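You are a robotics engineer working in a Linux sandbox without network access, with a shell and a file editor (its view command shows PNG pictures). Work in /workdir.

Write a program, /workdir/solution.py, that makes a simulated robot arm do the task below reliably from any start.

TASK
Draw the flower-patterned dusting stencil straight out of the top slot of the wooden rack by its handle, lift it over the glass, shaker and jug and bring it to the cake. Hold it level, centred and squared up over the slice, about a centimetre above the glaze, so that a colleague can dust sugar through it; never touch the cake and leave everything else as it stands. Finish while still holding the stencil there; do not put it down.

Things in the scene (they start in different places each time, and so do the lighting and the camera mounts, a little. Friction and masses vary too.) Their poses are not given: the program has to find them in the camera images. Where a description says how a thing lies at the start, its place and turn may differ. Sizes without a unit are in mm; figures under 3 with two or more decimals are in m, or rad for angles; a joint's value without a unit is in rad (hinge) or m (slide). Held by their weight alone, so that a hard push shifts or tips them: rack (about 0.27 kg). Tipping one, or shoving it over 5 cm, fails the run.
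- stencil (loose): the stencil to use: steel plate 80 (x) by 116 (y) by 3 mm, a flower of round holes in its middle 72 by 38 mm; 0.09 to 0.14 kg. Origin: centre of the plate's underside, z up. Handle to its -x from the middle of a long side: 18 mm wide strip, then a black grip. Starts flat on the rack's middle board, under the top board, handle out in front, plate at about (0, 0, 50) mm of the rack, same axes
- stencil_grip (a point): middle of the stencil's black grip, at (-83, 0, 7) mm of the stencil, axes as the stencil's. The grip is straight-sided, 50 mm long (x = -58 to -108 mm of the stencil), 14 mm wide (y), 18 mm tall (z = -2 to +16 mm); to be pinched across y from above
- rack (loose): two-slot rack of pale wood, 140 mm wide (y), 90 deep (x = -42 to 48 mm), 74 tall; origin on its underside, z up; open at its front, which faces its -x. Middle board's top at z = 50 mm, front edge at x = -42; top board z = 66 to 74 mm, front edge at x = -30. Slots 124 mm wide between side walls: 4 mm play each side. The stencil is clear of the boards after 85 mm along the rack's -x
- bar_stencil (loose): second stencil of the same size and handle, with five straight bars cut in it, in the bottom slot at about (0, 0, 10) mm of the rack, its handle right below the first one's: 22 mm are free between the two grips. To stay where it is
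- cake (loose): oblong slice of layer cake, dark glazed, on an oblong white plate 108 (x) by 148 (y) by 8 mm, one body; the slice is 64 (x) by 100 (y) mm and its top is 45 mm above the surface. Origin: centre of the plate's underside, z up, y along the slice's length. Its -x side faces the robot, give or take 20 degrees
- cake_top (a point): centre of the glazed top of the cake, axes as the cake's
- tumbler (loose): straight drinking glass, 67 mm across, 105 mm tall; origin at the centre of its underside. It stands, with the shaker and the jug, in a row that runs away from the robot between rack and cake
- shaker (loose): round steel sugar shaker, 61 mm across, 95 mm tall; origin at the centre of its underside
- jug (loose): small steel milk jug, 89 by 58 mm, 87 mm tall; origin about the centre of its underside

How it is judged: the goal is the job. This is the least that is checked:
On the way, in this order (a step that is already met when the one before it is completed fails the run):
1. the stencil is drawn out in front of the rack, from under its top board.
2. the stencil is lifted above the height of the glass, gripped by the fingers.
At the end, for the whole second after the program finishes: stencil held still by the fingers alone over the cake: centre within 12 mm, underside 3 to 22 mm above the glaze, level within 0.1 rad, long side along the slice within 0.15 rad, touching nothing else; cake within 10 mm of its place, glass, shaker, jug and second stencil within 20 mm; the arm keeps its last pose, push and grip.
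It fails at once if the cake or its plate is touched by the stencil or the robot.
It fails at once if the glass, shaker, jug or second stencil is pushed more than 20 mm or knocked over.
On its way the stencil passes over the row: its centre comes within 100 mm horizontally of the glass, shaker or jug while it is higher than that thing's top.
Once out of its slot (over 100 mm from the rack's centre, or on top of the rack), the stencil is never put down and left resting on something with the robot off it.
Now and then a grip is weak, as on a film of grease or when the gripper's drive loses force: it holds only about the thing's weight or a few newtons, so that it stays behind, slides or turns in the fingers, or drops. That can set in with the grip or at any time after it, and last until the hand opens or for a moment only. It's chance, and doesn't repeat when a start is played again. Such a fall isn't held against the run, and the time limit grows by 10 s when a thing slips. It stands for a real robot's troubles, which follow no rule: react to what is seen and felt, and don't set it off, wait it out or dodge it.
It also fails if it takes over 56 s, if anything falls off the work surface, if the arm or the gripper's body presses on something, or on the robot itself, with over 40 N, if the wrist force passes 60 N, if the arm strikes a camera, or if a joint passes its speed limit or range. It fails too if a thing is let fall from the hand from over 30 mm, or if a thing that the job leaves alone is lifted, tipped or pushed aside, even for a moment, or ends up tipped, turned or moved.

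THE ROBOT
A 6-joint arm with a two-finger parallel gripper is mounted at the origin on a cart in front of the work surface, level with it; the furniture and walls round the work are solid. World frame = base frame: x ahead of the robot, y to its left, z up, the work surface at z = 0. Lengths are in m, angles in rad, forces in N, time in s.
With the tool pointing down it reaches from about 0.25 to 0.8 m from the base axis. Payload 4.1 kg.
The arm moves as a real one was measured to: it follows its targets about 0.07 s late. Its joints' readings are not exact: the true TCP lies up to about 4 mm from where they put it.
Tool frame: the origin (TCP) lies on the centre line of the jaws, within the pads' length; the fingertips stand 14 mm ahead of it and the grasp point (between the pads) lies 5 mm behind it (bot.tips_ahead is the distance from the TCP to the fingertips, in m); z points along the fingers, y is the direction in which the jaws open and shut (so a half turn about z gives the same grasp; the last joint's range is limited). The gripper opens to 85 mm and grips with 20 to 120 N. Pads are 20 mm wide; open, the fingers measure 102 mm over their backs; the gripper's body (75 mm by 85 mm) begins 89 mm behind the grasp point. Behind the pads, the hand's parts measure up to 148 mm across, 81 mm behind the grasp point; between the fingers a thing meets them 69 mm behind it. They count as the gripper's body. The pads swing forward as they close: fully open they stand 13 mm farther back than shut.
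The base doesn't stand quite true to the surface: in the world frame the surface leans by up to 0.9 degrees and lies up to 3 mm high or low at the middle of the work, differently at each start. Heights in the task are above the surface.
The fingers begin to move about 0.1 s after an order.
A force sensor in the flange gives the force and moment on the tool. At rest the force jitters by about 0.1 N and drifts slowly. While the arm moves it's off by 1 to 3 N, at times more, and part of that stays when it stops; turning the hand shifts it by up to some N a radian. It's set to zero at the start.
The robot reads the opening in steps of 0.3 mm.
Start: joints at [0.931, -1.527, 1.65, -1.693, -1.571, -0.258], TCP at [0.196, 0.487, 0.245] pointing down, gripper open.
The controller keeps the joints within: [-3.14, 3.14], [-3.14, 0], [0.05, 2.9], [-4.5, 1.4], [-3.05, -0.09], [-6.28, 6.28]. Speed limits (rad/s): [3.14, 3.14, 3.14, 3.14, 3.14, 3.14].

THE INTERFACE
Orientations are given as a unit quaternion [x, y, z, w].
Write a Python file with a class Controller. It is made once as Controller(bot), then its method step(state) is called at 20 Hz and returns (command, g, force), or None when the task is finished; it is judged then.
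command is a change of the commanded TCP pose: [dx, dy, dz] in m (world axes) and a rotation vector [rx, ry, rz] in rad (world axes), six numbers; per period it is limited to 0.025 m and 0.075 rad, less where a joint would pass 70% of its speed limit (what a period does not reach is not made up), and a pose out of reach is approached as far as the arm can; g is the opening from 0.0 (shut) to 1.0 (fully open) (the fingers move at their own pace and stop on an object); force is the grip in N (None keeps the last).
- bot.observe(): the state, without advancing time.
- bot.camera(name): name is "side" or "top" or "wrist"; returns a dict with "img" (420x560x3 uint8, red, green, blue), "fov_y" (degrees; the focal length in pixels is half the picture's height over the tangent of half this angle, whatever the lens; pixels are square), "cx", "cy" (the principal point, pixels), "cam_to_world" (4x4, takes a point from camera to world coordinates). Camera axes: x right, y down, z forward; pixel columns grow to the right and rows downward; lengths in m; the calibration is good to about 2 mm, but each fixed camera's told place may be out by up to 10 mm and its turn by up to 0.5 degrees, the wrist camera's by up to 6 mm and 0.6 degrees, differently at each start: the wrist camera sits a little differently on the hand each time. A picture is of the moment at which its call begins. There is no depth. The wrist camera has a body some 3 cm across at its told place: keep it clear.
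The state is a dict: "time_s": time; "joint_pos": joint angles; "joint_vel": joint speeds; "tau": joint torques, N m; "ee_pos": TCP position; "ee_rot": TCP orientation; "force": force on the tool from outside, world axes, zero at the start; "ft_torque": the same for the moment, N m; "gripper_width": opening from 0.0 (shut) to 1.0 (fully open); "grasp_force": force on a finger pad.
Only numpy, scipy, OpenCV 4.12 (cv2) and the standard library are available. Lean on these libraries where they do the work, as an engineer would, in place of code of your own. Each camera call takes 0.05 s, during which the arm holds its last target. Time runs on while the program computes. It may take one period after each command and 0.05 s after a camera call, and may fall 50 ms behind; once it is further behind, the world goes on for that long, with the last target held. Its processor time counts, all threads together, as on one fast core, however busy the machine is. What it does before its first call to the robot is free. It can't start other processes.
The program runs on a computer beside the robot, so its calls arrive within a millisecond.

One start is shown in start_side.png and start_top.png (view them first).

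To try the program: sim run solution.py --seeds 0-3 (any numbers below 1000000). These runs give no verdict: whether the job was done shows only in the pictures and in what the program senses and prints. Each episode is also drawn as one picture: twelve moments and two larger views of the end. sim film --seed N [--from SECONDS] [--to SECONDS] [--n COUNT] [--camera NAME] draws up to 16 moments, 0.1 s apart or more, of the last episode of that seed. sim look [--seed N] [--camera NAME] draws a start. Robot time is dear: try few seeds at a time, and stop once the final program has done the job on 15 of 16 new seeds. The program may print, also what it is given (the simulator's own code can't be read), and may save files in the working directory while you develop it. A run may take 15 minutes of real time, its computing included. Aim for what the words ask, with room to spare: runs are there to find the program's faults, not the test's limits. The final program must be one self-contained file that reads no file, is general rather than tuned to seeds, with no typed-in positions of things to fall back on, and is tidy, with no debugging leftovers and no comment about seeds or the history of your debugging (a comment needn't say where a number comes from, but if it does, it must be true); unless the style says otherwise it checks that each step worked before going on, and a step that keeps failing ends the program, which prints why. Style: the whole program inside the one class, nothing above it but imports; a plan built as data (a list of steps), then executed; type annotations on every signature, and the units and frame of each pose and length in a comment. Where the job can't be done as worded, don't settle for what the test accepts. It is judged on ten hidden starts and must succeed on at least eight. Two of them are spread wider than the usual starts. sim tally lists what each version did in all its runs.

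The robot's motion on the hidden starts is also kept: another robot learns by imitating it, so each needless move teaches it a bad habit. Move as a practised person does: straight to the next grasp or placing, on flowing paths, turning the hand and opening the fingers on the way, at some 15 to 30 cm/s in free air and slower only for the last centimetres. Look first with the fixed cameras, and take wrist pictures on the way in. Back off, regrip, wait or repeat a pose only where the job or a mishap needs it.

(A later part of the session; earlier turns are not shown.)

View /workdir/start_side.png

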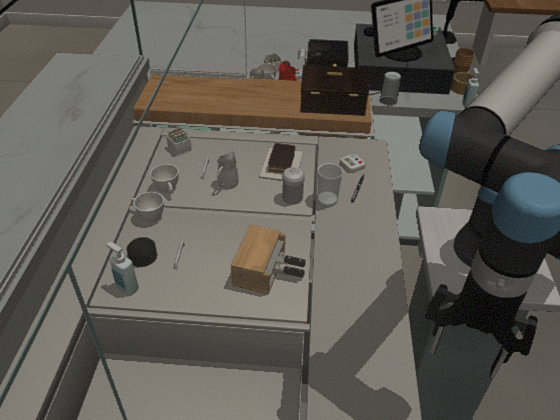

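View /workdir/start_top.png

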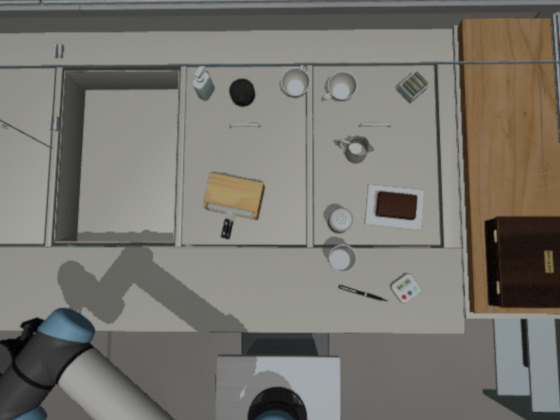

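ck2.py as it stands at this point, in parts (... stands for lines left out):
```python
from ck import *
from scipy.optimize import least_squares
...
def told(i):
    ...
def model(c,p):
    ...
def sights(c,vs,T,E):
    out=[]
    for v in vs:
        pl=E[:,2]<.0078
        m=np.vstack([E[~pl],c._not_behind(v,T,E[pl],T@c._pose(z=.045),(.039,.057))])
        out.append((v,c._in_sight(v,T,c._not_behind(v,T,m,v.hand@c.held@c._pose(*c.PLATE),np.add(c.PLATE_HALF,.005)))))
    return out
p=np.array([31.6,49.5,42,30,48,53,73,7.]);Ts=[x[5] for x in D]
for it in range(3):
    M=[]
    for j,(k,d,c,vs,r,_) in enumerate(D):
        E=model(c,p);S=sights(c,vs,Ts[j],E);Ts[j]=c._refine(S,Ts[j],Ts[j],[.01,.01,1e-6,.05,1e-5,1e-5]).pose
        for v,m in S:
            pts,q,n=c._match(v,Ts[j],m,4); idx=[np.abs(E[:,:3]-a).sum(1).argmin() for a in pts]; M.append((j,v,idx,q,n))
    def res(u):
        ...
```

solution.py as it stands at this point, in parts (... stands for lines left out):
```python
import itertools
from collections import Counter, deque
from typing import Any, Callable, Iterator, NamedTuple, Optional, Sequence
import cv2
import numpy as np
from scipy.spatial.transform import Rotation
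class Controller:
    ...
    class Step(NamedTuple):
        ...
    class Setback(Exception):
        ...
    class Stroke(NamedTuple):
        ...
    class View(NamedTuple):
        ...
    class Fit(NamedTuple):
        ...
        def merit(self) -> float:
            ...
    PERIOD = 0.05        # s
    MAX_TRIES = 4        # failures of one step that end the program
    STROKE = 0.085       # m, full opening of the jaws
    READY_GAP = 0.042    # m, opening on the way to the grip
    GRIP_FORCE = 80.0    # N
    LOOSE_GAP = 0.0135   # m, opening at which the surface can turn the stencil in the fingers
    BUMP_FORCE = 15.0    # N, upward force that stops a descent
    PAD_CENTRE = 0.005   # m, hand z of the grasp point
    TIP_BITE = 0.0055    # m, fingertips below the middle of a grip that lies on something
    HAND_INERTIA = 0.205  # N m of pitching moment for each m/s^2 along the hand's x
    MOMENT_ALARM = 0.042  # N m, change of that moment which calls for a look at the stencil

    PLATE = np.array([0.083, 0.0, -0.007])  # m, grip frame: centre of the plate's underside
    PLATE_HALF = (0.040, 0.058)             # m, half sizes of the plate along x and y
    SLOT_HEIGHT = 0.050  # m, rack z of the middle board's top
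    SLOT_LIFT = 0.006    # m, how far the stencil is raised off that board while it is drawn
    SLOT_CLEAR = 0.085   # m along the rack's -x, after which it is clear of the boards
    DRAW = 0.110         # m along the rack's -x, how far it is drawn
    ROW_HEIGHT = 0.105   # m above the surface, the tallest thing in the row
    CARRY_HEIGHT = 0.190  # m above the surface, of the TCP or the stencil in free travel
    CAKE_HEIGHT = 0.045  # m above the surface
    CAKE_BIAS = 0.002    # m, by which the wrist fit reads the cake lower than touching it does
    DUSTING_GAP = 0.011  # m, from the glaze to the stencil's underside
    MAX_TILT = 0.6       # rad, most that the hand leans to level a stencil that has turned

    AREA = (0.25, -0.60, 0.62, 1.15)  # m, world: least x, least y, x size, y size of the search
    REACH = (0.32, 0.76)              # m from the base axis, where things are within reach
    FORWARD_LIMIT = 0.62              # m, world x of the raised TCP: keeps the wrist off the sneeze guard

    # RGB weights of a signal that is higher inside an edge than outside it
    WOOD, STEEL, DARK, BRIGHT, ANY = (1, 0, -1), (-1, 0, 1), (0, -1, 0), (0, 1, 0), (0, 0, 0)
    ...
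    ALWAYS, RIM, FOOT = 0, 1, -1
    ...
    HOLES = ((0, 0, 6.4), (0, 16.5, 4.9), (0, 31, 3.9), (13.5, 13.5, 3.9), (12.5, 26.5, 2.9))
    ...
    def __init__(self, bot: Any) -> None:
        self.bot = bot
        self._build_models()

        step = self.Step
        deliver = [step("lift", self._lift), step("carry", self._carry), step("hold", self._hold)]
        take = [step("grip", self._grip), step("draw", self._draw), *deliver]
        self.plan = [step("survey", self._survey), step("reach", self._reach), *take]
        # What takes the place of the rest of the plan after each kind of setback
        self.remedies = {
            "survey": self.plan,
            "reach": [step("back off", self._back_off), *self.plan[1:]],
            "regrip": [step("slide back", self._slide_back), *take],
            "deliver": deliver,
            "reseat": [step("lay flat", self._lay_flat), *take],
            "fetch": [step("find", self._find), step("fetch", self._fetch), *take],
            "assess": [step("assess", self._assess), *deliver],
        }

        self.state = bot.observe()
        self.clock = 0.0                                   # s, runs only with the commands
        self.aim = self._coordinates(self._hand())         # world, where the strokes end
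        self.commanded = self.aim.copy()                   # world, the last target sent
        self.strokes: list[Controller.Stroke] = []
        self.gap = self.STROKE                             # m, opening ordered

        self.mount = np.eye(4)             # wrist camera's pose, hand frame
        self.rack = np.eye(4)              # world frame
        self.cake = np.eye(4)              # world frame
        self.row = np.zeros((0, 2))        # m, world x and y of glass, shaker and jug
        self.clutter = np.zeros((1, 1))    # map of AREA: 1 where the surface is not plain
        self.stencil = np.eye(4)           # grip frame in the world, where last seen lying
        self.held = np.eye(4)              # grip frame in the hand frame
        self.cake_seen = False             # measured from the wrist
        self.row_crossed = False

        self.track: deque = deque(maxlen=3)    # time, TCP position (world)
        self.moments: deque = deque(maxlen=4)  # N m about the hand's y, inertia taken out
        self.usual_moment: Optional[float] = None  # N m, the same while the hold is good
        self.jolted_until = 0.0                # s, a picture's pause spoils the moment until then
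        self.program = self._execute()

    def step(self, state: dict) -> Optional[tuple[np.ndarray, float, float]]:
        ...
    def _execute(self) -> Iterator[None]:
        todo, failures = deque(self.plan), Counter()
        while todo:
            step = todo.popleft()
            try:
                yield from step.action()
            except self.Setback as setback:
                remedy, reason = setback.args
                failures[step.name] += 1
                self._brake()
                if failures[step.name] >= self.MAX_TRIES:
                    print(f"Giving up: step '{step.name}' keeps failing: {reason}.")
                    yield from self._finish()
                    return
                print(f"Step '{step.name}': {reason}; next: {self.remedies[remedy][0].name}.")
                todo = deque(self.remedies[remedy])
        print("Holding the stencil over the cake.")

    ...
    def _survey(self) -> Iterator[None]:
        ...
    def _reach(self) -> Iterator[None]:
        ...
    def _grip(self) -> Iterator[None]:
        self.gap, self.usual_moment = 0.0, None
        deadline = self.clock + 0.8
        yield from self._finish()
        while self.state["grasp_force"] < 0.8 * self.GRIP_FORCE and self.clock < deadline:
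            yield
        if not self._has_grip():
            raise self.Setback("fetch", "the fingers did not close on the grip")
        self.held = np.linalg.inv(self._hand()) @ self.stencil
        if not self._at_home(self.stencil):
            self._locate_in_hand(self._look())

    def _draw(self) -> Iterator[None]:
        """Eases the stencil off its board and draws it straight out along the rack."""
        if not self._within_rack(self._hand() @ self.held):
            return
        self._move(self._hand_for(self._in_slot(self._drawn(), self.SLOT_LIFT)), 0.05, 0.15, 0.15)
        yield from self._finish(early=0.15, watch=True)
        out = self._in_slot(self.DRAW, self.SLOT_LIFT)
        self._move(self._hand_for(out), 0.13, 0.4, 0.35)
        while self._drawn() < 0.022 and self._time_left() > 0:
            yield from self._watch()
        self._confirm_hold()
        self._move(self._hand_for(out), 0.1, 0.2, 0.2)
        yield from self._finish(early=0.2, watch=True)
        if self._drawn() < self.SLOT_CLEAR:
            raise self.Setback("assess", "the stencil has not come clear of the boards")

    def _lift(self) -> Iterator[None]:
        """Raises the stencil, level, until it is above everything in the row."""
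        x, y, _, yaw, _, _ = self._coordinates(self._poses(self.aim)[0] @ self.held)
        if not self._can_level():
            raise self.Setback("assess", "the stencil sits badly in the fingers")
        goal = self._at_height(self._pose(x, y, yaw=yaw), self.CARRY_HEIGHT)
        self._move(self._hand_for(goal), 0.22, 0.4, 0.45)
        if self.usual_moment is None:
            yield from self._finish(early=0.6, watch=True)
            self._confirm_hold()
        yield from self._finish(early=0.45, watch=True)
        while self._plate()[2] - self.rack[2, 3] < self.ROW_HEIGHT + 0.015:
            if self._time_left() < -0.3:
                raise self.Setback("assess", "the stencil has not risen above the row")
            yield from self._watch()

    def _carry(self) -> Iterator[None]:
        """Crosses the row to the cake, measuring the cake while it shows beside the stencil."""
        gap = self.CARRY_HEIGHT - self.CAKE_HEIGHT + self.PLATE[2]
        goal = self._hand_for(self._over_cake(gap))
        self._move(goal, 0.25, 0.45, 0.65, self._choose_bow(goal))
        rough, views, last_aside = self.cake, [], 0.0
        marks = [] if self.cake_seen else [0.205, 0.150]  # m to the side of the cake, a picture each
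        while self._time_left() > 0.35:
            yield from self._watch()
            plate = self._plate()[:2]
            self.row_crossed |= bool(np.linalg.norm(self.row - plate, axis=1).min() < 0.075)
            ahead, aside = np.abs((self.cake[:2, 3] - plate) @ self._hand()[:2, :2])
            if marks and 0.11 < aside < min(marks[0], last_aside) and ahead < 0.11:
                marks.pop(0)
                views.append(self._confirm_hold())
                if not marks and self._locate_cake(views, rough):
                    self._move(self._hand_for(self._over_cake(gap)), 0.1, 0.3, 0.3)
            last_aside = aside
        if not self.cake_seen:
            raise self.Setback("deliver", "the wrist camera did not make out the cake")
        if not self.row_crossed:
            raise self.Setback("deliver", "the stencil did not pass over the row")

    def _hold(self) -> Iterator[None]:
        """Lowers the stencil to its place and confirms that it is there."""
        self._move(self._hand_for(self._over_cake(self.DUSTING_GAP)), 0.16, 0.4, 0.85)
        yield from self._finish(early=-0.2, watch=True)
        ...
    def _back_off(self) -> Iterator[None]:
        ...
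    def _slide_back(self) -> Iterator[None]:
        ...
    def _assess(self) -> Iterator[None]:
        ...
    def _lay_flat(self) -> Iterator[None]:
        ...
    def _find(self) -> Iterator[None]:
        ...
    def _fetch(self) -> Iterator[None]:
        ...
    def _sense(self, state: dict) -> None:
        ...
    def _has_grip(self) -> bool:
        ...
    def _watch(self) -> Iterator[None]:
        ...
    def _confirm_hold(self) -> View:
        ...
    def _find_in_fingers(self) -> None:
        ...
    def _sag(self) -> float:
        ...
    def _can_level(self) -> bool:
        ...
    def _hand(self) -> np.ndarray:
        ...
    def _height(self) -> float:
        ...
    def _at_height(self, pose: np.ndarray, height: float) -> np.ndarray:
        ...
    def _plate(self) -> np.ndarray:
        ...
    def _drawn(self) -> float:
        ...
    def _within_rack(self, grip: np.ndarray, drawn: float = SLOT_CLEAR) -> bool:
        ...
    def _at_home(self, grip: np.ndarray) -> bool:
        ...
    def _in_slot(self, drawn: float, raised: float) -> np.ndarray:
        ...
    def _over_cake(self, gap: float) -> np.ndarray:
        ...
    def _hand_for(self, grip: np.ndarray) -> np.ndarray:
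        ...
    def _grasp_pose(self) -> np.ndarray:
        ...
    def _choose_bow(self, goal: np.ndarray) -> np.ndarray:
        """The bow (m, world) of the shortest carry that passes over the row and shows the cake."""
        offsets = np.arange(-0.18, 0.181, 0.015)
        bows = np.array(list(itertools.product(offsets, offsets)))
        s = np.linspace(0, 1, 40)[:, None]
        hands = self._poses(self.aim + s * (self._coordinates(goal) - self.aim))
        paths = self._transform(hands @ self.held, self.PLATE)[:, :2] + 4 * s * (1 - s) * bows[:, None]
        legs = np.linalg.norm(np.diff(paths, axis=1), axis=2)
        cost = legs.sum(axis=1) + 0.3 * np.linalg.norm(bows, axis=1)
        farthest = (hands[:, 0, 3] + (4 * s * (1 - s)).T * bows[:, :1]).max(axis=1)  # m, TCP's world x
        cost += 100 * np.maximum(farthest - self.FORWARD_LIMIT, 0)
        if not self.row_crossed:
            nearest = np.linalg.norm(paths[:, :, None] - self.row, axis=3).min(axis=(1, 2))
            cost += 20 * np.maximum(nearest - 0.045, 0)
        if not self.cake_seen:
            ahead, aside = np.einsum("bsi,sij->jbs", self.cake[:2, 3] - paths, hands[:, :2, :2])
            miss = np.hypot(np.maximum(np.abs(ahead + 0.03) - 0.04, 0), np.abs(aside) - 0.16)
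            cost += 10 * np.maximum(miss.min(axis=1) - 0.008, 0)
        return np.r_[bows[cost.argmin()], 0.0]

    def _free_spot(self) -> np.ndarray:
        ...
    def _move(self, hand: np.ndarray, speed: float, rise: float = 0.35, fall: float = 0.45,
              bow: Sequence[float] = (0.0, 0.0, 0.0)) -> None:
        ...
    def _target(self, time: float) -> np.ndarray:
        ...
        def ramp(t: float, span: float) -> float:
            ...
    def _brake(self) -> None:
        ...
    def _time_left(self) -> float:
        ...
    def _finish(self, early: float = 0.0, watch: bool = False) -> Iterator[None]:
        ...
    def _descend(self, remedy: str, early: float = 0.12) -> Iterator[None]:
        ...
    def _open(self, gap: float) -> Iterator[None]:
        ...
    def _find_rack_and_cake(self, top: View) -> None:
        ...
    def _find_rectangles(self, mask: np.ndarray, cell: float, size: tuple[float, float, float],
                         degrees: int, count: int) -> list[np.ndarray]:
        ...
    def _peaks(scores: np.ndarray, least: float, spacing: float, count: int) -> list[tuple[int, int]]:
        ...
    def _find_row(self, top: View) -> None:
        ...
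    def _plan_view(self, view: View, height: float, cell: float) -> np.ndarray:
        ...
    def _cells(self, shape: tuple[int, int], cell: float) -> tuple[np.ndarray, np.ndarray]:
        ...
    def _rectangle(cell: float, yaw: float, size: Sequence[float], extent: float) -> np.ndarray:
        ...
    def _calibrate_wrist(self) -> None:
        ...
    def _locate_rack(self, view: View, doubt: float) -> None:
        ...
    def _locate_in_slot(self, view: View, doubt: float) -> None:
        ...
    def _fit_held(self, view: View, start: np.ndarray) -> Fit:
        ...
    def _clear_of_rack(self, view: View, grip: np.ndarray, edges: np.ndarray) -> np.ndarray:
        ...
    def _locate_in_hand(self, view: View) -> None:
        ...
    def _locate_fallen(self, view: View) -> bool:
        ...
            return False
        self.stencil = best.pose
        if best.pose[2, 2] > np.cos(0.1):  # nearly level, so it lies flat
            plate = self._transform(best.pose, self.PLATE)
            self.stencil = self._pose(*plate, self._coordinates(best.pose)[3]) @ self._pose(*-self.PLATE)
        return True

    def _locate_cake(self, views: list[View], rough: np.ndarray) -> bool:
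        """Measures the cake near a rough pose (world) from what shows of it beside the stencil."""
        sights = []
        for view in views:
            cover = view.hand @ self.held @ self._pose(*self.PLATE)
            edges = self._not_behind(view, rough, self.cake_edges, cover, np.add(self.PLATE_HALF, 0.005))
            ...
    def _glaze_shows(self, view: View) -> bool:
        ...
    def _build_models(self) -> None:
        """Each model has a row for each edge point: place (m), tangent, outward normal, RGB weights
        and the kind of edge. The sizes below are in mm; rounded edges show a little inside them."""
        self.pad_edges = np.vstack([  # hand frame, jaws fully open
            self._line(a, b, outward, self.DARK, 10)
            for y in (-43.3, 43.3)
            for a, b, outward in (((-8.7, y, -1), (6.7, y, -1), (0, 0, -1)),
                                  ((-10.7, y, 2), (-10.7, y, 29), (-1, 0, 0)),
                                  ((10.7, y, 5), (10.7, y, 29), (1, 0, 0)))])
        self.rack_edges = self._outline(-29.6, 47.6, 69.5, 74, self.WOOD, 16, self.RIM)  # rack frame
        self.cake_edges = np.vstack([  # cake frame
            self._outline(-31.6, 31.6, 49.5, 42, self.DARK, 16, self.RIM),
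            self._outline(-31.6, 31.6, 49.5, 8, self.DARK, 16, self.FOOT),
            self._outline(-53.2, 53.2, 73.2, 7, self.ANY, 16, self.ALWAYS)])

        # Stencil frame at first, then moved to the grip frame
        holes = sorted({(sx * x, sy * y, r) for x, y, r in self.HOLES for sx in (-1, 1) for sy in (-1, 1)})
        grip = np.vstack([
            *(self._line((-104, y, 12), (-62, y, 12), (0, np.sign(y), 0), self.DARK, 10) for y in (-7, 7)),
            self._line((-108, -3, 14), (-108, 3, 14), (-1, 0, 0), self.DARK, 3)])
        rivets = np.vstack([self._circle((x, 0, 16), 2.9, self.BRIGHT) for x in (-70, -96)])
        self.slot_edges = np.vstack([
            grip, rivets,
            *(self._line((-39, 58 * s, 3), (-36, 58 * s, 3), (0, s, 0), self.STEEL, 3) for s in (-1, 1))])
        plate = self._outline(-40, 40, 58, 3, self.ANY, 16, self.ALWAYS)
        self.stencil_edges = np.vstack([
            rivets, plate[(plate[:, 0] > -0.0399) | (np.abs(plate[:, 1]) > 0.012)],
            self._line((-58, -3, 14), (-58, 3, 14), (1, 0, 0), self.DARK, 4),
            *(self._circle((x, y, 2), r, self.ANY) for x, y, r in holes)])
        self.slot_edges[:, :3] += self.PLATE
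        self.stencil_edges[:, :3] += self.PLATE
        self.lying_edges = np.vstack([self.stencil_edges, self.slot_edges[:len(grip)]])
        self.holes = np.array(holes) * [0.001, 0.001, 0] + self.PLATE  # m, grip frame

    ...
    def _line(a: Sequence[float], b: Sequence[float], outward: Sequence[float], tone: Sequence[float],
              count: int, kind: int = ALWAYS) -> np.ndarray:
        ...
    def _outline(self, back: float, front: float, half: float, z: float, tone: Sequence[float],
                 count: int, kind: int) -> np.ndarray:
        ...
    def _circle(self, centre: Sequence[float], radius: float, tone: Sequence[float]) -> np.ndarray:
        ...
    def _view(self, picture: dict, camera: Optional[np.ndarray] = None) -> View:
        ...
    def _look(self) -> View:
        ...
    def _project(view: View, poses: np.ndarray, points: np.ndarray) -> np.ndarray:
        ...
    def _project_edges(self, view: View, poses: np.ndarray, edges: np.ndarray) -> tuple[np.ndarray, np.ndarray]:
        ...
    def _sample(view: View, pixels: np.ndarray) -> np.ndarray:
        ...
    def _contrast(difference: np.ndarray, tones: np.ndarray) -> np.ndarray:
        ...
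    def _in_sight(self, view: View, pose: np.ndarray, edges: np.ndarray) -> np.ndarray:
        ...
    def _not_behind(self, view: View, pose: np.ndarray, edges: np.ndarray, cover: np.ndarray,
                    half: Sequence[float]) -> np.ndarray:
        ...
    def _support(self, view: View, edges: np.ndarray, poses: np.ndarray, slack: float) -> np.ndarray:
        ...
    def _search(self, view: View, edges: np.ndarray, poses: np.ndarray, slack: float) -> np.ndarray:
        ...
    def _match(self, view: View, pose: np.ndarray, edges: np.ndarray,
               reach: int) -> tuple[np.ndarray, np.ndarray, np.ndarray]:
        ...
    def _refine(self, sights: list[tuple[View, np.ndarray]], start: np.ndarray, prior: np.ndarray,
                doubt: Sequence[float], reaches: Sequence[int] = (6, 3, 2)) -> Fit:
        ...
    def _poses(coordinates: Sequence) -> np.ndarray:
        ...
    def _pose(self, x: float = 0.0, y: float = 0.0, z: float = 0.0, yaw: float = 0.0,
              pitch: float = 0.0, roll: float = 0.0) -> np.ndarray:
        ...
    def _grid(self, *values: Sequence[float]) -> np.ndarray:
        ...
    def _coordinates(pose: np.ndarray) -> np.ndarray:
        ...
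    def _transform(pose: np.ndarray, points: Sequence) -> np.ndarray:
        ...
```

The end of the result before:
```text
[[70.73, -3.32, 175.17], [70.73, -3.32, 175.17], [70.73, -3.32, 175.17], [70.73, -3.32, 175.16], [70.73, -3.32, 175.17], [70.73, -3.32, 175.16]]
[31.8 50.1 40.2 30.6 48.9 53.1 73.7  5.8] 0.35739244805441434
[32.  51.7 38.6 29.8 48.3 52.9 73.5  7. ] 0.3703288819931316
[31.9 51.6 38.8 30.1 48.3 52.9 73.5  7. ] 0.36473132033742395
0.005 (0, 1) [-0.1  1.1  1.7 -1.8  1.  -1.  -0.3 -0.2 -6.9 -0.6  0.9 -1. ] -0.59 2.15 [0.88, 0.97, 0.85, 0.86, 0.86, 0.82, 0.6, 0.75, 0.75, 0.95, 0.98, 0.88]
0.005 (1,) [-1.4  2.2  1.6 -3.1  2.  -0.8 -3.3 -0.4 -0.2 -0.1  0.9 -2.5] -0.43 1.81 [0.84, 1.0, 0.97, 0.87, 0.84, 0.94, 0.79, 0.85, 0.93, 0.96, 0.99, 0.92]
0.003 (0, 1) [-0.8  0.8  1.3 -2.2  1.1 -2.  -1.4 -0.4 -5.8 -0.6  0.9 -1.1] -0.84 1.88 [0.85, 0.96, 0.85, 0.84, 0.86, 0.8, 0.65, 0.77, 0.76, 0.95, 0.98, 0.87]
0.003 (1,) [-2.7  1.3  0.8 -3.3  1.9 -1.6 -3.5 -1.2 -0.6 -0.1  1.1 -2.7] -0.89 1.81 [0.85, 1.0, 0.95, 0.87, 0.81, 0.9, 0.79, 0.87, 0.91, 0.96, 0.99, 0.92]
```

```bash
cd /workdir; cat > ck3.py <<'E'
exec(open('ck2.py').read().split("p=np.array([31.6")[0])
p=[32,51,39.5,30.1,48.3,53,73.5,7]
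for k,d,c,vs,r,T in D:
    e=[e for e in d['ev'] if e[0]=='cake'][0]
    out=[]
    for v,i in zip(vs,(e[1]-1,e[1])):
        f=c._refine(sights(c,[v],T,model(c,p)),T,T,[.01,.01,1e-6,.01,1e-5,1e-5]); o=d['pics'][i][1]
        t=np.array([l[0]['time_s'] for l in d['log']]);j=np.searchsorted(t,o['time_s']-.02);vel=(d['log'][j][0]['ee_pos']-d['log'][j-1][0]['ee_pos'])/(t[j]-t[j-1])
        out+=[(vec(f.pose)-vec(T))[[0,1,3]],round(f.share,2),vel[:2]*1e3,o['joint_vel'][[0,1,5]].round(2).tolist()]
    print(k,*out)
E
python3 ck3.py
```

```text
[[70.73, -3.32, 175.17], [70.73, -3.32, 175.17], [70.73, -3.32, 175.17], [70.73, -3.32, 175.16], [70.73, -3.32, 175.17], [70.73, -3.32, 175.16]]
35099 [ 0.4 -2.4 -0.1] 0.84 [  0.4 206.3] [0.41, 0.02, 0.33] [ 0.4 -2.   0.1] 0.84 [-40.6 212.8] [0.42, -0.03, 0.34]
36367 [-0.  -0.3  0.1] 0.97 [  51.6 -239.3] [-0.36, 0.28, -0.52] [-0.1 -0.4  0. ] 1.0 [  39.8 -240.1] [-0.32, 0.3, -0.49]
34583 [-0.  -3.4 -0.1] 0.97 [  56.8 -202. ] [-0.31, 0.24, -0.25] [ 0.2 -0.1 -0.1] 0.97 [  33.4 -194.8] [-0.28, 0.22, -0.21]
34377 [-1.1 -3.7 -0.1] 0.72 [ 46.2 245.7] [0.51, 0.16, 0.48] [-1.1 -3.3 -0.1] 0.74 [ 46.4 244.5] [0.49, 0.21, 0.46]
32528 [ 0.3 -1.  -0.1] 0.84 [ -15.7 -249.3] [-0.55, -0.0, -0.73] [-0.1 -1.3  0.1] 0.93 [ -15.8 -250.2] [-0.52, 0.08, -0.7]
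36784 [ 0.7  0.8 -0.1] 0.65 [  51.2 -196.8] [-0.28, 0.24, -0.31] [-0.2  1.2  0.1] 0.96 [  30.1 -197.6] [-0.27, 0.22, -0.3]
31606 [-0.3 -0.5  0. ] 0.62 [ 191.7 -110.3] [-0.05, 0.49, 0.15] [-0.6  1.1  0. ] 0.63 [120.5 -95.9] [-0.06, 0.32, 0.14]
31928 [-1.1 -2.8 -0.1] 0.77 [ 36.1 247.3] [0.51, 0.1, 0.65] [-1.3 -2.6 -0.3] 0.74 [ 36.  246.4] [0.51, 0.15, 0.64]
35184 [1.6 1.9 0.2] 1.0 [114.7 176.3] [0.47, 0.23, 0.25] [ 0.8 -0.3 -0.2] 0.93 [ 69.  165.2] [0.39, 0.16, 0.16]
38393 [ 0.3 -0.1 -0.2] 0.99 [-12.  207.1] [0.36, -0.06, 0.09] [-0.  -0.9 -0.2] 0.96 [-57.  207.9] [0.36, -0.12, 0.09]
36879 [-0.1  0.4  0.2] 1.0 [  41.8 -227. ] [-0.32, 0.26, -0.42] [-0.1  0.   0. ] 0.99 [  46.3 -222.8] [-0.27, 0.31, -0.37]
36504 [ 0.5 -2.8 -0. ] 0.93 [ 42.1 168.4] [0.33, 0.04, 0.28] [ 0.5 -2.4  0. ] 0.94 [ -2.3 155.8] [0.29, -0.02, 0.24]
```

```bash
cd /workdir; python3 - <<'E'
import pickle,glob,numpy as np
for f in sorted(glob.glob('d/r*.pk')):
    d=pickle.load(open(f,'rb'));L=d['log']
    i=next(i for i,l in enumerate(L) if l[0]['grasp_force']>1); t=d['pics'][4][1]['time_s']; j=max(i for i,l in enumerate(L) if l[0]['time_s']<=t+.01)
    print(f[3:8],'%.3f'%(L[j-1][2]-L[i-1][2]),'%.3f'%(L[j][2]-L[i-1][2]),round(L[j][0]['grasp_force']),end=' | ')
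E
```

```text
31606 0.072 -0.040 81 | 31928 0.068 0.003 81 | 32528 0.104 0.081 81 | 33439 0.093 0.027 80 | 34377 0.068 -0.156 81 | 34397 0.077 0.316 80 | 34583 0.080 0.001 80 | 34881 0.074 -0.000 81 | 34960 0.086 -0.008 80 | 35099 0.077 0.012 81 | 35100 0.080 0.026 80 | 35184 0.093 0.023 80 | 35565 0.084 0.009 80 | 35772 0.091 0.023 80 | 36367 0.076 0.003 80 | 36450 0.077 0.123 80 | 36504 0.090 -0.074 80 | 36784 0.004 -0.008 6 | 36879 0.093 0.010 80 | 37043 0.070 0.408 80 | 37073 0.072 -0.054 80 | 37988 0.066 -0.032 80 | 38183 0.107 -0.021 80 | 38393 0.104 0.016 80 |
```

```bash
cd /workdir; cat > e5.py <<'E'
exec(open('ed.py').read())
rep('''    CAKE_BIAS = 0.002    # m, by which the wrist fit reads the cake lower than touching it does
''','')
rep("DUSTING_GAP = 0.011","DUSTING_GAP = 0.012")
rep('''    MOMENT_ALARM =''','''    LEAST_MOMENT = 0.03  # N m, less than which the stencil's weight is not on the hand
    MOMENT_ALARM =''')
rep('''        self.jolted_until = 0.0 ''','''        self.bare_moment = 0.0                 # N m, the same just before the pads touch
        self.jolted_until = 0.0 ''')
rep('''        yield from self._finish()
        while self.state["grasp_force"] < 0.8 * self.GRIP_FORCE and self.clock < deadline:
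            yield
''','''        while self.state["grasp_force"] < 0.8 * self.GRIP_FORCE and self.clock < deadline:
            if self.moments and self.state["grasp_force"] < 1.0:
                self.bare_moment = float(np.mean(self.moments))
            yield
        yield from self._finish()
''')
rep('''        self._confirm_hold()
        self._move(self._hand_for(out)''','''        if self._at_home(self.stencil) and np.mean(self.moments) - self.bare_moment < self.LEAST_MOMENT:
            raise self.Setback("assess", "the hand does not feel the stencil's weight")
        self._confirm_hold()
        self._move(self._hand_for(out)''')
meth('_carry','''
    def _carry(self) -> Iterator[None]:
        """Crosses the row to the cake, measuring the cake while it shows beside the stencil."""
        gap = self.CARRY_HEIGHT - self.CAKE_HEIGHT + self.PLATE[2]  # m above the glaze
        goal = self._hand_for(self._over_cake(gap))
        self._move(goal, 0.25, 0.45, 0.65, self._choose_bow(goal))
        last_aside = 0.0
        while self._time_left() > 0.35:
            yield from self._watch()
            plate = self._plate()[:2]
            self.row_crossed |= bool(np.linalg.norm(self.row - plate, axis=1).min() < 0.075)
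            # m from the plate to the cake along the hand's x and y
            ahead, aside = np.abs((self.cake[:2, 3] - plate) @ self._hand()[:2, :2])
            if not self.cake_seen and 0.11 < aside < min(self.CAKE_VIEW, last_aside) and ahead < 0.09:
                self._locate_cake(self._confirm_hold())
                self._move(self._hand_for(self._over_cake(gap)), 0.1, 0.3, 0.3)
            last_aside = aside
        if not self.cake_seen:
            raise self.Setback("deliver", "the wrist camera did not make out the cake")
        if not self.row_crossed:
            raise self.Setback("deliver", "the stencil did not pass over the row")
''')
rep('''    MAX_TILT =''','''    CAKE_VIEW = 0.155    # m to the side of the carried stencil, where the wrist camera sees the cake
    MAX_TILT =''')
rep("np.abs(ahead + 0.03) - 0.04, 0), np.abs(aside) - 0.16)","np.abs(ahead + 0.025) - 0.04, 0), np.abs(aside) - self.CAKE_VIEW)")
meth('_locate_cake','''
    def _locate_cake(self, view: View) -> None:
        """Measures the cake from what shows of the slice and its plate beside the stencil."""
        glaze, stencil = self.cake @ self._pose(z=self.CAKE_HEIGHT), view.hand @ self.held @ self._pose(*self.PLATE)
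        edges = np.vstack([self.slice_edges, self._not_behind(view, self.cake, self.dish_edges, glaze, (0.039, 0.057))])
        edges = self._not_behind(view, self.cake, edges, stencil, np.add(self.PLATE_HALF, 0.005))
        shifts = np.arange(-0.027, 0.0271, 0.003)
        poses = self.cake @ self._grid(shifts, shifts, [0], [-0.05, 0, 0.05])
        start = self._search(view, edges[::2], poses, 2.5)
        fit = self._refine(view, edges, start, self.cake, [0.01, 0.01, 0.005, 0.05, 0.002, 0.002])
        if fit.points >= 40 and fit.share > 0.55:
            self.cake, self.cake_seen = fit.pose, True
''')
a=s.index("        self.cake_edges = np.vstack(");b=s.index("        # Stencil frame at first")
s=s[:a]+'''        self.slice_edges = np.vstack([self._outline(-32, 32, 51, 39.5, self.DARK, 16, self.RIM),  # cake frame
                                      self._outline(-30.1, 30.1, 48.3, 8, self.DARK, 16, self.FOOT)])
        self.dish_edges = self._outline(-53, 53, 73.5, 7, self.ANY, 16, self.ALWAYS)  # cake frame

'''+s[b:]
save()
E
python3 e5.py; cat solution.py
```

```text
import itertools
from collections import Counter, deque
from typing import Any, Callable, Iterator, NamedTuple, Optional, Sequence

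import cv2
import numpy as np
from scipy.spatial.transform import Rotation


class Controller:
    """Draws the flower stencil out of its rack and holds it level just above the cake.

    Lengths are in m, angles in rad, forces in N and times in s, unless marked otherwise.
    A pose is a 4x4 matrix; its "coordinates" are [x, y, z, yaw, pitch, roll] (intrinsic ZYX).
    Frames:
      world       the robot's base frame
      hand        at the TCP: the tool frame turned over, z up and x towards the wrist camera
      grip        the middle of the stencil's black grip, with the stencil's axes
      rack, cake  as in the task: on the underside, z up
    """

    class Step(NamedTuple):
        name: str
        action: Callable[[], Iterator[None]]  # yields once for each control period

    class Setback(Exception):
        """A failed check. Its arguments are the remedy's name and the reason."""

    class Stroke(NamedTuple):
        """One smooth move. Strokes that overlap in time add up, which rounds the corners."""
        start: float       # s, motion clock
        duration: float    # s
        rise: float        # s spent speeding up
        fall: float        # s spent slowing down
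        delta: np.ndarray  # change of the hand's world coordinates
        bow: np.ndarray    # departure from the straight line at halfway, likewise

    class View(NamedTuple):
        image: np.ndarray       # smoothed RGB
        camera: np.ndarray      # the camera's pose, world frame
        projection: np.ndarray  # 3x4, from world points to pixels
        hand: np.ndarray        # the hand's pose at that moment, world frame

    class Fit(NamedTuple):
        pose: np.ndarray  # world frame
        points: int       # model points that lie on an edge in the pictures
        share: float      # those, as a share of the model points in sight

        @property
        def merit(self) -> float:
            return self.points * self.share

    PERIOD = 0.05        # s
    MAX_TRIES = 4        # failures of one step that end the program

    STROKE = 0.085       # m, full opening of the jaws
    READY_GAP = 0.042    # m, opening on the way to the grip
    GRIP_FORCE = 80.0    # N
    LOOSE_GAP = 0.0135   # m, opening at which the surface can turn the stencil in the fingers
    BUMP_FORCE = 15.0    # N, upward force that stops a descent
    PAD_CENTRE = 0.005   # m, hand z of the grasp point
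    TIP_BITE = 0.0055    # m, fingertips below the middle of a grip that lies on something
    HAND_INERTIA = 0.205  # N m of pitching moment for each m/s^2 along the hand's x
    LEAST_MOMENT = 0.03  # N m, less than which the stencil's weight is not on the hand
    MOMENT_ALARM = 0.042  # N m, change of that moment which calls for a look at the stencil

    PLATE = np.array([0.083, 0.0, -0.007])  # m, grip frame: centre of the plate's underside
    PLATE_HALF = (0.040, 0.058)             # m, half sizes of the plate along x and y
    SLOT_HEIGHT = 0.050  # m, rack z of the middle board's top
    SLOT_LIFT = 0.006    # m, how far the stencil is raised off that board while it is drawn
    SLOT_CLEAR = 0.085   # m along the rack's -x, after which it is clear of the boards
    DRAW = 0.110         # m along the rack's -x, how far it is drawn
    ROW_HEIGHT = 0.105   # m above the surface, the tallest thing in the row
    CARRY_HEIGHT = 0.190  # m above the surface, of the TCP or the stencil in free travel
    CAKE_HEIGHT = 0.045  # m above the surface
    DUSTING_GAP = 0.012  # m, from the glaze to the stencil's underside
    CAKE_VIEW = 0.155    # m to the side of the carried stencil, where the wrist camera sees the cake
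    MAX_TILT = 0.6       # rad, most that the hand leans to level a stencil that has turned

    AREA = (0.25, -0.60, 0.62, 1.15)  # m, world: least x, least y, x size, y size of the search
    REACH = (0.32, 0.76)              # m from the base axis, where things are within reach
    FORWARD_LIMIT = 0.62              # m, world x of the raised TCP: keeps the wrist off the sneeze guard

    # RGB weights of a signal that is higher inside an edge than outside it
    WOOD, STEEL, DARK, BRIGHT, ANY = (1, 0, -1), (-1, 0, 1), (0, -1, 0), (0, 1, 0), (0, 0, 0)
    # An edge shows always, or when the side wall at it faces away from or towards the camera
    ALWAYS, RIM, FOOT = 0, 1, -1
    # mm, stencil frame: x, y and radius of the flower's holes in one quadrant
    HOLES = ((0, 0, 6.4), (0, 16.5, 4.9), (0, 31, 3.9), (13.5, 13.5, 3.9), (12.5, 26.5, 2.9))

    # ------------------------------------------------------------------ plan and execution

    def __init__(self, bot: Any) -> None:
        self.bot = bot
        self._build_models()

        step = self.Step
        deliver = [step("lift", self._lift), step("carry", self._carry), step("hold", self._hold)]
        take = [step("grip", self._grip), step("draw", self._draw), *deliver]
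        self.plan = [step("survey", self._survey), step("reach", self._reach), *take]
        # What takes the place of the rest of the plan after each kind of setback
        self.remedies = {
            "survey": self.plan,
            "reach": [step("back off", self._back_off), *self.plan[1:]],
            "regrip": [step("slide back", self._slide_back), *take],
            "deliver": deliver,
            "reseat": [step("lay flat", self._lay_flat), *take],
            "fetch": [step("find", self._find), step("fetch", self._fetch), *take],
            "assess": [step("assess", self._assess), *deliver],
        }

        self.state = bot.observe()
        self.clock = 0.0                                   # s, runs only with the commands
        self.aim = self._coordinates(self._hand())         # world, where the strokes end
        self.commanded = self.aim.copy()                   # world, the last target sent
        self.strokes: list[Controller.Stroke] = []
        self.gap = self.STROKE                             # m, opening ordered

        self.mount = np.eye(4)             # wrist camera's pose, hand frame
        self.rack = np.eye(4)              # world frame
        self.cake = np.eye(4)              # world frame
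        self.row = np.zeros((0, 2))        # m, world x and y of glass, shaker and jug
        self.clutter = np.zeros((1, 1))    # map of AREA: 1 where the surface is not plain
        self.stencil = np.eye(4)           # grip frame in the world, where last seen lying
        self.held = np.eye(4)              # grip frame in the hand frame
        self.cake_seen = False             # measured from the wrist
        self.row_crossed = False

        self.track: deque = deque(maxlen=3)    # time, TCP position (world)
        self.moments: deque = deque(maxlen=4)  # N m about the hand's y, inertia taken out
        self.usual_moment: Optional[float] = None  # N m, the same while the hold is good
        self.bare_moment = 0.0                 # N m, the same just before the pads touch
        self.jolted_until = 0.0                # s, a picture's pause spoils the moment until then
        self.program = self._execute()

    def step(self, state: dict) -> Optional[tuple[np.ndarray, float, float]]:
        self._sense(state)
        try:
            next(self.program)
        except StopIteration:
            return None
        self.clock += self.PERIOD
        change = self._target(self.clock) - self.commanded
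        change /= max(1.0, np.linalg.norm(change[:3]) / 0.024, np.abs(change[3:]).sum() / 0.07)
        before, after = self._poses([self.commanded, self.commanded + change])
        self.commanded = self.commanded + change
        turn = Rotation.from_matrix(after[:3, :3] @ before[:3, :3].T).as_rotvec()
        return np.r_[change[:3], turn], self.gap / self.STROKE, self.GRIP_FORCE

    def _execute(self) -> Iterator[None]:
        todo, failures = deque(self.plan), Counter()
        while todo:
            step = todo.popleft()
            try:
                yield from step.action()
            except self.Setback as setback:
                remedy, reason = setback.args
                failures[step.name] += 1
                self._brake()
                if failures[step.name] >= self.MAX_TRIES:
                    print(f"Giving up: step '{step.name}' keeps failing: {reason}.")
                    yield from self._finish()
                    return
                print(f"Step '{step.name}': {reason}; next: {self.remedies[remedy][0].name}.")
                todo = deque(self.remedies[remedy])
        print("Holding the stencil over the cake.")

    # ------------------------------------------------------------------ the steps

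    def _survey(self) -> Iterator[None]:
        """Finds the things from overhead and calibrates the wrist camera on the open fingers."""
        self._calibrate_wrist()
        top = self._view(self.bot.camera("top"))
        self._find_rack_and_cake(top)
        self._find_row(top)
        yield

    def _reach(self) -> Iterator[None]:
        """Swings over the grip and comes down round it, correcting from the wrist on the way."""
        self.gap = self.READY_GAP
        self.stencil = self._in_slot(0.0, 0.0)
        self._move(self._at_height(self._grasp_pose(), self.CARRY_HEIGHT + 0.01), 0.28, 0.4, 0.6)
        yield from self._finish(early=0.45)
        self._move(self._grasp_pose(), 0.16, 0.5, 0.8)
        for height, doubt in ((0.175, 0.030), (0.115, 0.003)):  # m: of the TCP, of the rack's place
            while self._height() > height:
                yield
            view = self._look()
            self._locate_rack(view, doubt)
            self._locate_in_slot(view, 0.004)
            self._move(self._grasp_pose(), 0.1, 0.22, 0.22)
        yield from self._descend("reach")

    def _grip(self) -> Iterator[None]:
        self.gap, self.usual_moment = 0.0, None
        deadline = self.clock + 0.8
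        while self.state["grasp_force"] < 0.8 * self.GRIP_FORCE and self.clock < deadline:
            if self.moments and self.state["grasp_force"] < 1.0:
                self.bare_moment = float(np.mean(self.moments))
            yield
        yield from self._finish()
        if not self._has_grip():
            raise self.Setback("fetch", "the fingers did not close on the grip")
        self.held = np.linalg.inv(self._hand()) @ self.stencil
        if not self._at_home(self.stencil):
            self._locate_in_hand(self._look())

    def _draw(self) -> Iterator[None]:
        """Eases the stencil off its board and draws it straight out along the rack."""
        if not self._within_rack(self._hand() @ self.held):
            return
        self._move(self._hand_for(self._in_slot(self._drawn(), self.SLOT_LIFT)), 0.05, 0.15, 0.15)
        yield from self._finish(early=0.15, watch=True)
        out = self._in_slot(self.DRAW, self.SLOT_LIFT)
        self._move(self._hand_for(out), 0.13, 0.4, 0.35)
        while self._drawn() < 0.022 and self._time_left() > 0:
            yield from self._watch()
        if self._at_home(self.stencil) and np.mean(self.moments) - self.bare_moment < self.LEAST_MOMENT:
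            raise self.Setback("assess", "the hand does not feel the stencil's weight")
        self._confirm_hold()
        self._move(self._hand_for(out), 0.1, 0.2, 0.2)
        yield from self._finish(early=0.2, watch=True)
        if self._drawn() < self.SLOT_CLEAR:
            raise self.Setback("assess", "the stencil has not come clear of the boards")

    def _lift(self) -> Iterator[None]:
        """Raises the stencil, level, until it is above everything in the row."""
        x, y, _, yaw, _, _ = self._coordinates(self._poses(self.aim)[0] @ self.held)
        if not self._can_level():
            raise self.Setback("assess", "the stencil sits badly in the fingers")
        goal = self._at_height(self._pose(x, y, yaw=yaw), self.CARRY_HEIGHT)
        self._move(self._hand_for(goal), 0.22, 0.4, 0.45)
        if self.usual_moment is None:
            yield from self._finish(early=0.6, watch=True)
            self._confirm_hold()
        yield from self._finish(early=0.45, watch=True)
        while self._plate()[2] - self.rack[2, 3] < self.ROW_HEIGHT + 0.015:
            if self._time_left() < -0.3:
                raise self.Setback("assess", "the stencil has not risen above the row")
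            yield from self._watch()

    def _carry(self) -> Iterator[None]:
        """Crosses the row to the cake, measuring the cake while it shows beside the stencil."""
        gap = self.CARRY_HEIGHT - self.CAKE_HEIGHT + self.PLATE[2]  # m above the glaze
        goal = self._hand_for(self._over_cake(gap))
        self._move(goal, 0.25, 0.45, 0.65, self._choose_bow(goal))
        last_aside = 0.0
        while self._time_left() > 0.35:
            yield from self._watch()
            plate = self._plate()[:2]
            self.row_crossed |= bool(np.linalg.norm(self.row - plate, axis=1).min() < 0.075)
            # m from the plate to the cake along the hand's x and y
            ahead, aside = np.abs((self.cake[:2, 3] - plate) @ self._hand()[:2, :2])
            if not self.cake_seen and 0.11 < aside < min(self.CAKE_VIEW, last_aside) and ahead < 0.09:
                self._locate_cake(self._confirm_hold())
                self._move(self._hand_for(self._over_cake(gap)), 0.1, 0.3, 0.3)
            last_aside = aside
        if not self.cake_seen:
            raise self.Setback("deliver", "the wrist camera did not make out the cake")
        if not self.row_crossed:
            raise self.Setback("deliver", "the stencil did not pass over the row")

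    def _hold(self) -> Iterator[None]:
        """Lowers the stencil to its place and confirms that it is there."""
        self._move(self._hand_for(self._over_cake(self.DUSTING_GAP)), 0.16, 0.4, 0.85)
        yield from self._finish(early=-0.2, watch=True)
        view = self._confirm_hold()
        wanted = self._over_cake(self.DUSTING_GAP)
        error = np.linalg.norm(self._plate() - self._transform(wanted, self.PLATE))
        if error > 0.004:
            raise self.Setback("deliver", f"the stencil is {error * 1000:.0f} mm from its place")
        if not self._glaze_shows(view):
            self.cake_seen = False
            raise self.Setback("deliver", "no glaze shows through the holes")

    # ------------------------------------------------------------------ the remedies

    def _back_off(self) -> Iterator[None]:
        self._move(self._at_height(self._poses(self.aim)[0], self.CARRY_HEIGHT + 0.01), 0.2)
        yield from self._finish(early=0.2)

    def _slide_back(self) -> Iterator[None]:
        """Returns the stencil to its board, opens the hand and lines it up with the grip again."""
        if self._has_grip():
            self._move(self._hand_for(self._in_slot(self._drawn(), 0.003)), 0.05, 0.12, 0.12)
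            self._move(self._hand_for(self._in_slot(0.0, 0.002)), 0.1, 0.3, 0.3)
< truncated lines 287-731 >
...f, view: View) -> bool:
        """Tries the stencil's model on each narrow dark bar in a picture that could be its grip."""
        cell, level = 0.0025, self.rack[2, 3] + 0.015  # m; world z of the plan view
        shade = np.log(self._plan_view(view, level, cell)[..., 1] + 10)
        narrow = cv2.morphologyEx(shade, cv2.MORPH_BLACKHAT, cv2.getStructuringElement(cv2.MORPH_ELLIPSE, (13, 13)))
        bars = self._find_rectangles(np.clip(narrow / 0.6, 0, 1), cell, (-0.025, 0.025, 0.007), 90, 5)
        other_grip = self._in_slot(0.0, -0.04)[:3, 3]  # m, world
        leans = self._grid([0], [-0.002, 0.002], [0], [-0.05, 0, 0.05], np.arange(-0.25, 0.51, 0.125), [-0.25, 0, 0.25])
        eye, best = view.camera[:3, 3], self.Fit(self.stencil, 0, 0.0)
        for bar, half_turn, height in itertools.product(bars, (0.0, np.pi), (0.009, 0.033, 0.057)):
            ray = np.r_[bar[:2, 3], level] - eye
            place = eye + ray * (self.rack[2, 3] + height + 0.006 - eye[2]) / ray[2] - [0, 0, 0.006]
            upright = self._pose(*place, self._coordinates(bar)[3] + half_turn)
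            edges = self._clear_of_rack(view, upright, self.lying_edges)
            start = self._search(view, edges[::2], upright @ leans, 3)
            fit = self._refine([(view, edges)], start, start, [0.005, 0.005, 0.01, 0.1, 0.1, 0.1], (5, 3, 2))
            if fit.merit > best.merit and np.linalg.norm(fit.pose[:3, 3] - other_grip) > 0.012:
                best = fit
        if best.merit < 30:
            return False
        self.stencil = best.pose
        if best.pose[2, 2] > np.cos(0.1):  # nearly level, so it lies flat
            plate = self._transform(best.pose, self.PLATE)
            self.stencil = self._pose(*plate, self._coordinates(best.pose)[3]) @ self._pose(*-self.PLATE)
        return True

    def _locate_cake(self, view: View) -> None:
        """Measures the cake from what shows of the slice and its plate beside the stencil."""
        glaze, stencil = self.cake @ self._pose(z=self.CAKE_HEIGHT), view.hand @ self.held @ self._pose(*self.PLATE)
        edges = np.vstack([self.slice_edges, self._not_behind(view, self.cake, self.dish_edges, glaze, (0.039, 0.057))])
        edges = self._not_behind(view, self.cake, edges, stencil, np.add(self.PLATE_HALF, 0.005))
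        shifts = np.arange(-0.027, 0.0271, 0.003)
        poses = self.cake @ self._grid(shifts, shifts, [0], [-0.05, 0, 0.05])
        start = self._search(view, edges[::2], poses, 2.5)
        fit = self._refine(view, edges, start, self.cake, [0.01, 0.01, 0.005, 0.05, 0.002, 0.002])
        if fit.points >= 40 and fit.share > 0.55:
            self.cake, self.cake_seen = fit.pose, True

    def _glaze_shows(self, view: View) -> bool:
        """Whether the holes of the held stencil look darker than the steel beside them."""
        grip = view.hand @ self.held
        holes, steel = (self._sample(view, self._project(view, grip, self.holes + [x, 0, 0])[None])[0, :, 1]
                        for x in (0.0, 0.007))
        return np.median(holes) < 0.85 * np.max(steel)

    # ------------------------------------------------------------------ edge models

    def _build_models(self) -> None:
        """Each model has a row for each edge point: place (m), tangent, outward normal, RGB weights
        and the kind of edge. The sizes below are in mm; rounded edges show a little inside them."""
        self.pad_edges = np.vstack([  # hand frame, jaws fully open
            self._line(a, b, outward, self.DARK, 10)
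            for y in (-43.3, 43.3)
            for a, b, outward in (((-8.7, y, -1), (6.7, y, -1), (0, 0, -1)),
                                  ((-10.7, y, 2), (-10.7, y, 29), (-1, 0, 0)),
                                  ((10.7, y, 5), (10.7, y, 29), (1, 0, 0)))])
        self.rack_edges = self._outline(-29.6, 47.6, 69.5, 74, self.WOOD, 16, self.RIM)  # rack frame
        self.slice_edges = np.vstack([self._outline(-32, 32, 51, 39.5, self.DARK, 16, self.RIM),  # cake frame
                                      self._outline(-30.1, 30.1, 48.3, 8, self.DARK, 16, self.FOOT)])
        self.dish_edges = self._outline(-53, 53, 73.5, 7, self.ANY, 16, self.ALWAYS)  # cake frame

        # Stencil frame at first, then moved to the grip frame
        holes = sorted({(sx * x, sy * y, r) for x, y, r in self.HOLES for sx in (-1, 1) for sy in (-1, 1)})
        grip = np.vstack([
            *(self._line((-104, y, 12), (-62, y, 12), (0, np.sign(y), 0), self.DARK, 10) for y in (-7, 7)),
            self._line((-108, -3, 14), (-108, 3, 14), (-1, 0, 0), self.DARK, 3)])
        rivets = np.vstack([self._circle((x, 0, 16), 2.9, self.BRIGHT) for x in (-70, -96)])
        self.slot_edges = np.vstack([
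            grip, rivets,
            *(self._line((-39, 58 * s, 3), (-36, 58 * s, 3), (0, s, 0), self.STEEL, 3) for s in (-1, 1))])
        plate = self._outline(-40, 40, 58, 3, self.ANY, 16, self.ALWAYS)
        self.stencil_edges = np.vstack([
            rivets, plate[(plate[:, 0] > -0.0399) | (np.abs(plate[:, 1]) > 0.012)],
            self._line((-58, -3, 14), (-58, 3, 14), (1, 0, 0), self.DARK, 4),
            *(self._circle((x, y, 2), r, self.ANY) for x, y, r in holes)])
        self.slot_edges[:, :3] += self.PLATE
        self.stencil_edges[:, :3] += self.PLATE
        self.lying_edges = np.vstack([self.stencil_edges, self.slot_edges[:len(grip)]])
        self.holes = np.array(holes) * [0.001, 0.001, 0] + self.PLATE  # m, grip frame

    @staticmethod
    def _line(a: Sequence[float], b: Sequence[float], outward: Sequence[float], tone: Sequence[float],
              count: int, kind: int = ALWAYS) -> np.ndarray:
        """Edge points from a to b (mm, model frame)."""
        tangent = np.subtract(b, a) / np.linalg.norm(np.subtract(b, a))
        return np.c_[np.linspace(a, b, count) / 1000, np.tile([*tangent, *outward, *tone, kind], (count, 1))]

    def _outline(self, back: float, front: float, half: float, z: float, tone: Sequence[float],
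                 count: int, kind: int) -> np.ndarray:
        """Edge points round a level rectangle (mm, model frame), leaving out its corners."""
        return np.vstack([
            *(self._line((x, 5 - half, z), (x, half - 5, z), (s, 0, 0), tone, count, kind)
              for x, s in ((back, -1), (front, 1))),
            *(self._line((back + 5, s * half, z), (front - 5, s * half, z), (0, s, 0), tone, count, kind)
              for s in (-1, 1))])

    def _circle(self, centre: Sequence[float], radius: float, tone: Sequence[float]) -> np.ndarray:
        """Edge points round a level circle (mm, model frame)."""
        angles = np.linspace(0, 2 * np.pi, 8, endpoint=False)
        outward = np.c_[np.cos(angles), np.sin(angles), np.zeros(8)]
        return np.c_[(centre + radius * outward) / 1000, np.cross([0, 0, 1], outward), outward,
                     np.tile([*tone, self.ALWAYS], (8, 1))]

    # ------------------------------------------------------------------ fitting models to pictures

    def _view(self, picture: dict, camera: Optional[np.ndarray] = None) -> View:
        """Prepares a picture; camera is a better pose (world) than the one told."""
        camera = np.array(picture["cam_to_world"]) if camera is None else camera
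        focal = picture["img"].shape[0] / 2 / np.tan(np.radians(picture["fov_y"]) / 2)
        lens = np.array([[focal, 0, picture["cx"]], [0, focal, picture["cy"]], [0, 0, 1]])
        image = cv2.GaussianBlur(picture["img"].astype(np.float32), (0, 0), 0.8)
        return self.View(image, camera, lens @ np.linalg.inv(camera)[:3], self._hand())

    def _look(self) -> View:
        """Takes a wrist picture."""
        self.state = self.bot.observe()
        view = self._view(self.bot.camera("wrist"), self._hand() @ self.mount)
        self.state = self.bot.observe()
        self.jolted_until = self.state["time_s"] + 0.12
        self.moments.clear()
        return view

    @staticmethod
    def _project(view: View, poses: np.ndarray, points: np.ndarray) -> np.ndarray:
        """Pixels of model points (m) for one world pose of the model or a stack of them."""
        matrices = view.projection @ poses
        rays = points @ np.swapaxes(matrices[..., :3], -1, -2) + matrices[..., None, :, 3]
        return rays[..., :2] / np.maximum(rays[..., 2:], 1e-3)

    def _project_edges(self, view: View, poses: np.ndarray, edges: np.ndarray) -> tuple[np.ndarray, np.ndarray]:
        """Pixels of edge points, and their outward unit normals in the picture."""
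        pixels = self._project(view, poses, edges[:, :3])
        along, out = (self._project(view, poses, edges[:, :3] + 0.001 * edges[:, k:k + 3]) - pixels for k in (3, 6))
        normals = along[..., ::-1] * [1, -1] / (np.linalg.norm(along, axis=-1, keepdims=True) + 1e-9)
        return pixels, normals * np.where((normals * out).sum(axis=-1, keepdims=True) < 0, -1, 1)

    @staticmethod
    def _sample(view: View, pixels: np.ndarray) -> np.ndarray:
        return cv2.remap(view.image, pixels.astype(np.float32), None, cv2.INTER_LINEAR,
                         borderMode=cv2.BORDER_REPLICATE)

    @staticmethod
    def _contrast(difference: np.ndarray, tones: np.ndarray) -> np.ndarray:
        """The strength of edges from their inside's RGB less their outside's."""
        return np.where(tones.any(axis=-1), (difference * tones).sum(axis=-1), np.abs(difference).max(axis=-1))

    def _in_sight(self, view: View, pose: np.ndarray, edges: np.ndarray) -> np.ndarray:
        """The edge points that are in the picture and on the model's silhouette."""
        pixels = self._project(view, pose, edges[:, :3])
        to_eye = (np.linalg.inv(pose) @ view.camera)[:3, 3] - edges[:, :3]
        facing = (to_eye * edges[:, 6:9]).sum(axis=1) / np.linalg.norm(to_eye, axis=1)
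        framed = ((pixels > 4) & (pixels < np.array(view.image.shape[1::-1]) - 5)).all(axis=1)
        return edges[framed & (edges[:, 12] * (facing - 0.03) <= 0)]

    def _not_behind(self, view: View, pose: np.ndarray, edges: np.ndarray, cover: np.ndarray,
                    half: Sequence[float]) -> np.ndarray:
        """The edge points not hidden by a rectangle with a world pose and half sizes (m)."""
        eye = (np.linalg.inv(cover) @ view.camera)[:3, 3]
        rays = self._transform(np.linalg.inv(cover) @ pose, edges[:, :3]) - eye
        crossings = eye[:2] - rays[:, :2] * eye[2] / rays[:, 2:]
        return edges[(np.abs(crossings) > half).any(axis=1)]

    def _support(self, view: View, edges: np.ndarray, poses: np.ndarray, slack: float) -> np.ndarray:
        """For each world pose, how much edge there is within some pixels of the model's points."""
        if not len(edges):
            return np.zeros(len(poses))
        pixels, normals = self._project_edges(view, poses, edges)
        difference = self._sample(view, pixels - slack * normals) - self._sample(view, pixels + slack * normals)
        return np.clip(self._contrast(difference, edges[:, 9:12]), 0, 30).sum(axis=1)

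    def _search(self, view: View, edges: np.ndarray, poses: np.ndarray, slack: float) -> np.ndarray:
        return poses[np.argmax(self._support(view, edges, poses, slack))]

    def _match(self, view: View, pose: np.ndarray, edges: np.ndarray,
               reach: int) -> tuple[np.ndarray, np.ndarray, np.ndarray]:
        """Model points with an edge within reach (pixels), that edge's pixels, and its normals."""
        pixels, normals = self._project_edges(view, pose, edges)
        offsets = np.arange(-reach - 1, reach + 1.1, 0.5)
        colours = self._sample(view, pixels[:, None] + offsets[:, None] * normals[:, None])
        strength = self._contrast(colours[:, :-4] - colours[:, 4:], edges[:, None, 9:12])
        peak = strength[:, 1:-1].argmax(axis=1) + 1
        before, top, after = (strength[np.arange(len(edges)), peak + k] for k in (-1, 0, 1))
        found = (top > 5) & (top >= before) & (top >= after)
        offset = offsets[peak + 2] + 0.25 * (before - after) / np.minimum(before - 2 * top + after, -1e-6)
        return edges[found, :3], (pixels + offset[:, None] * normals)[found], normals[found]

    def _refine(self, sights: list[tuple[View, np.ndarray]], start: np.ndarray, prior: np.ndarray,
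                doubt: Sequence[float], reaches: Sequence[int] = (6, 3, 2)) -> Fit:
        """Fits a model's world pose to the edges in some views by reweighted least squares.

        doubt is the spread of the pose about the prior, as coordinates in the model's frame."""
        x = self._coordinates(np.linalg.inv(prior) @ start) / doubt
        nudges = np.vstack([np.zeros(6), 1e-3 * np.eye(6)])
        for reach in reaches:
            pose = prior @ self._poses(x * doubt)[0]
            shown = [(view, self._in_sight(view, pose, edges)) for view, edges in sights]
            matches = [(view, *self._match(view, pose, edges, reach)) for view, edges in shown if len(edges)]
            if not matches:
                return self.Fit(pose, 0, 0.0)
            for _ in range(3):
                poses = prior @ self._poses((x + nudges) * doubt)
                errors = np.hstack([((self._project(view, poses, points) - pixels) * normals).sum(axis=-1)
                                    for view, points, pixels, normals in matches])
                jacobian = (errors[1:] - errors[0]) / 1e-3
                weighted = jacobian / (1 + (4 * errors[0] / reach) ** 2)
                x = x - np.linalg.solve(weighted @ jacobian.T + np.eye(6), weighted @ errors[0] + x)
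        points = int((np.abs(errors[0]) < 1).sum())
        return self.Fit(prior @ self._poses(x * doubt)[0], points, points / sum(len(e) for _, e in shown))

    # ------------------------------------------------------------------ poses

    @staticmethod
    def _poses(coordinates: Sequence) -> np.ndarray:
        coordinates = np.atleast_2d(coordinates).astype(float)
        poses = np.tile(np.eye(4), (len(coordinates), 1, 1))
        poses[:, :3, :3] = Rotation.from_euler("ZYX", coordinates[:, 3:]).as_matrix()
        poses[:, :3, 3] = coordinates[:, :3]
        return poses

    def _pose(self, x: float = 0.0, y: float = 0.0, z: float = 0.0, yaw: float = 0.0,
              pitch: float = 0.0, roll: float = 0.0) -> np.ndarray:
        return self._poses([x, y, z, yaw, pitch, roll])[0]

    def _grid(self, *values: Sequence[float]) -> np.ndarray:
        """Poses for all combinations of values of the leading coordinates."""
        return self._poses(list(itertools.product(*values, *[[0.0]] * (6 - len(values)))))

    @staticmethod
    def _coordinates(pose: np.ndarray) -> np.ndarray:
        return np.r_[pose[:3, 3], Rotation.from_matrix(pose[:3, :3]).as_euler("ZYX")]

    @staticmethod
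    def _transform(pose: np.ndarray, points: Sequence) -> np.ndarray:
        """Points (m) of a pose's own frame in its parent frame."""
        return points @ np.swapaxes(pose[..., :3, :3], -1, -2) + pose[..., :3, 3]
```

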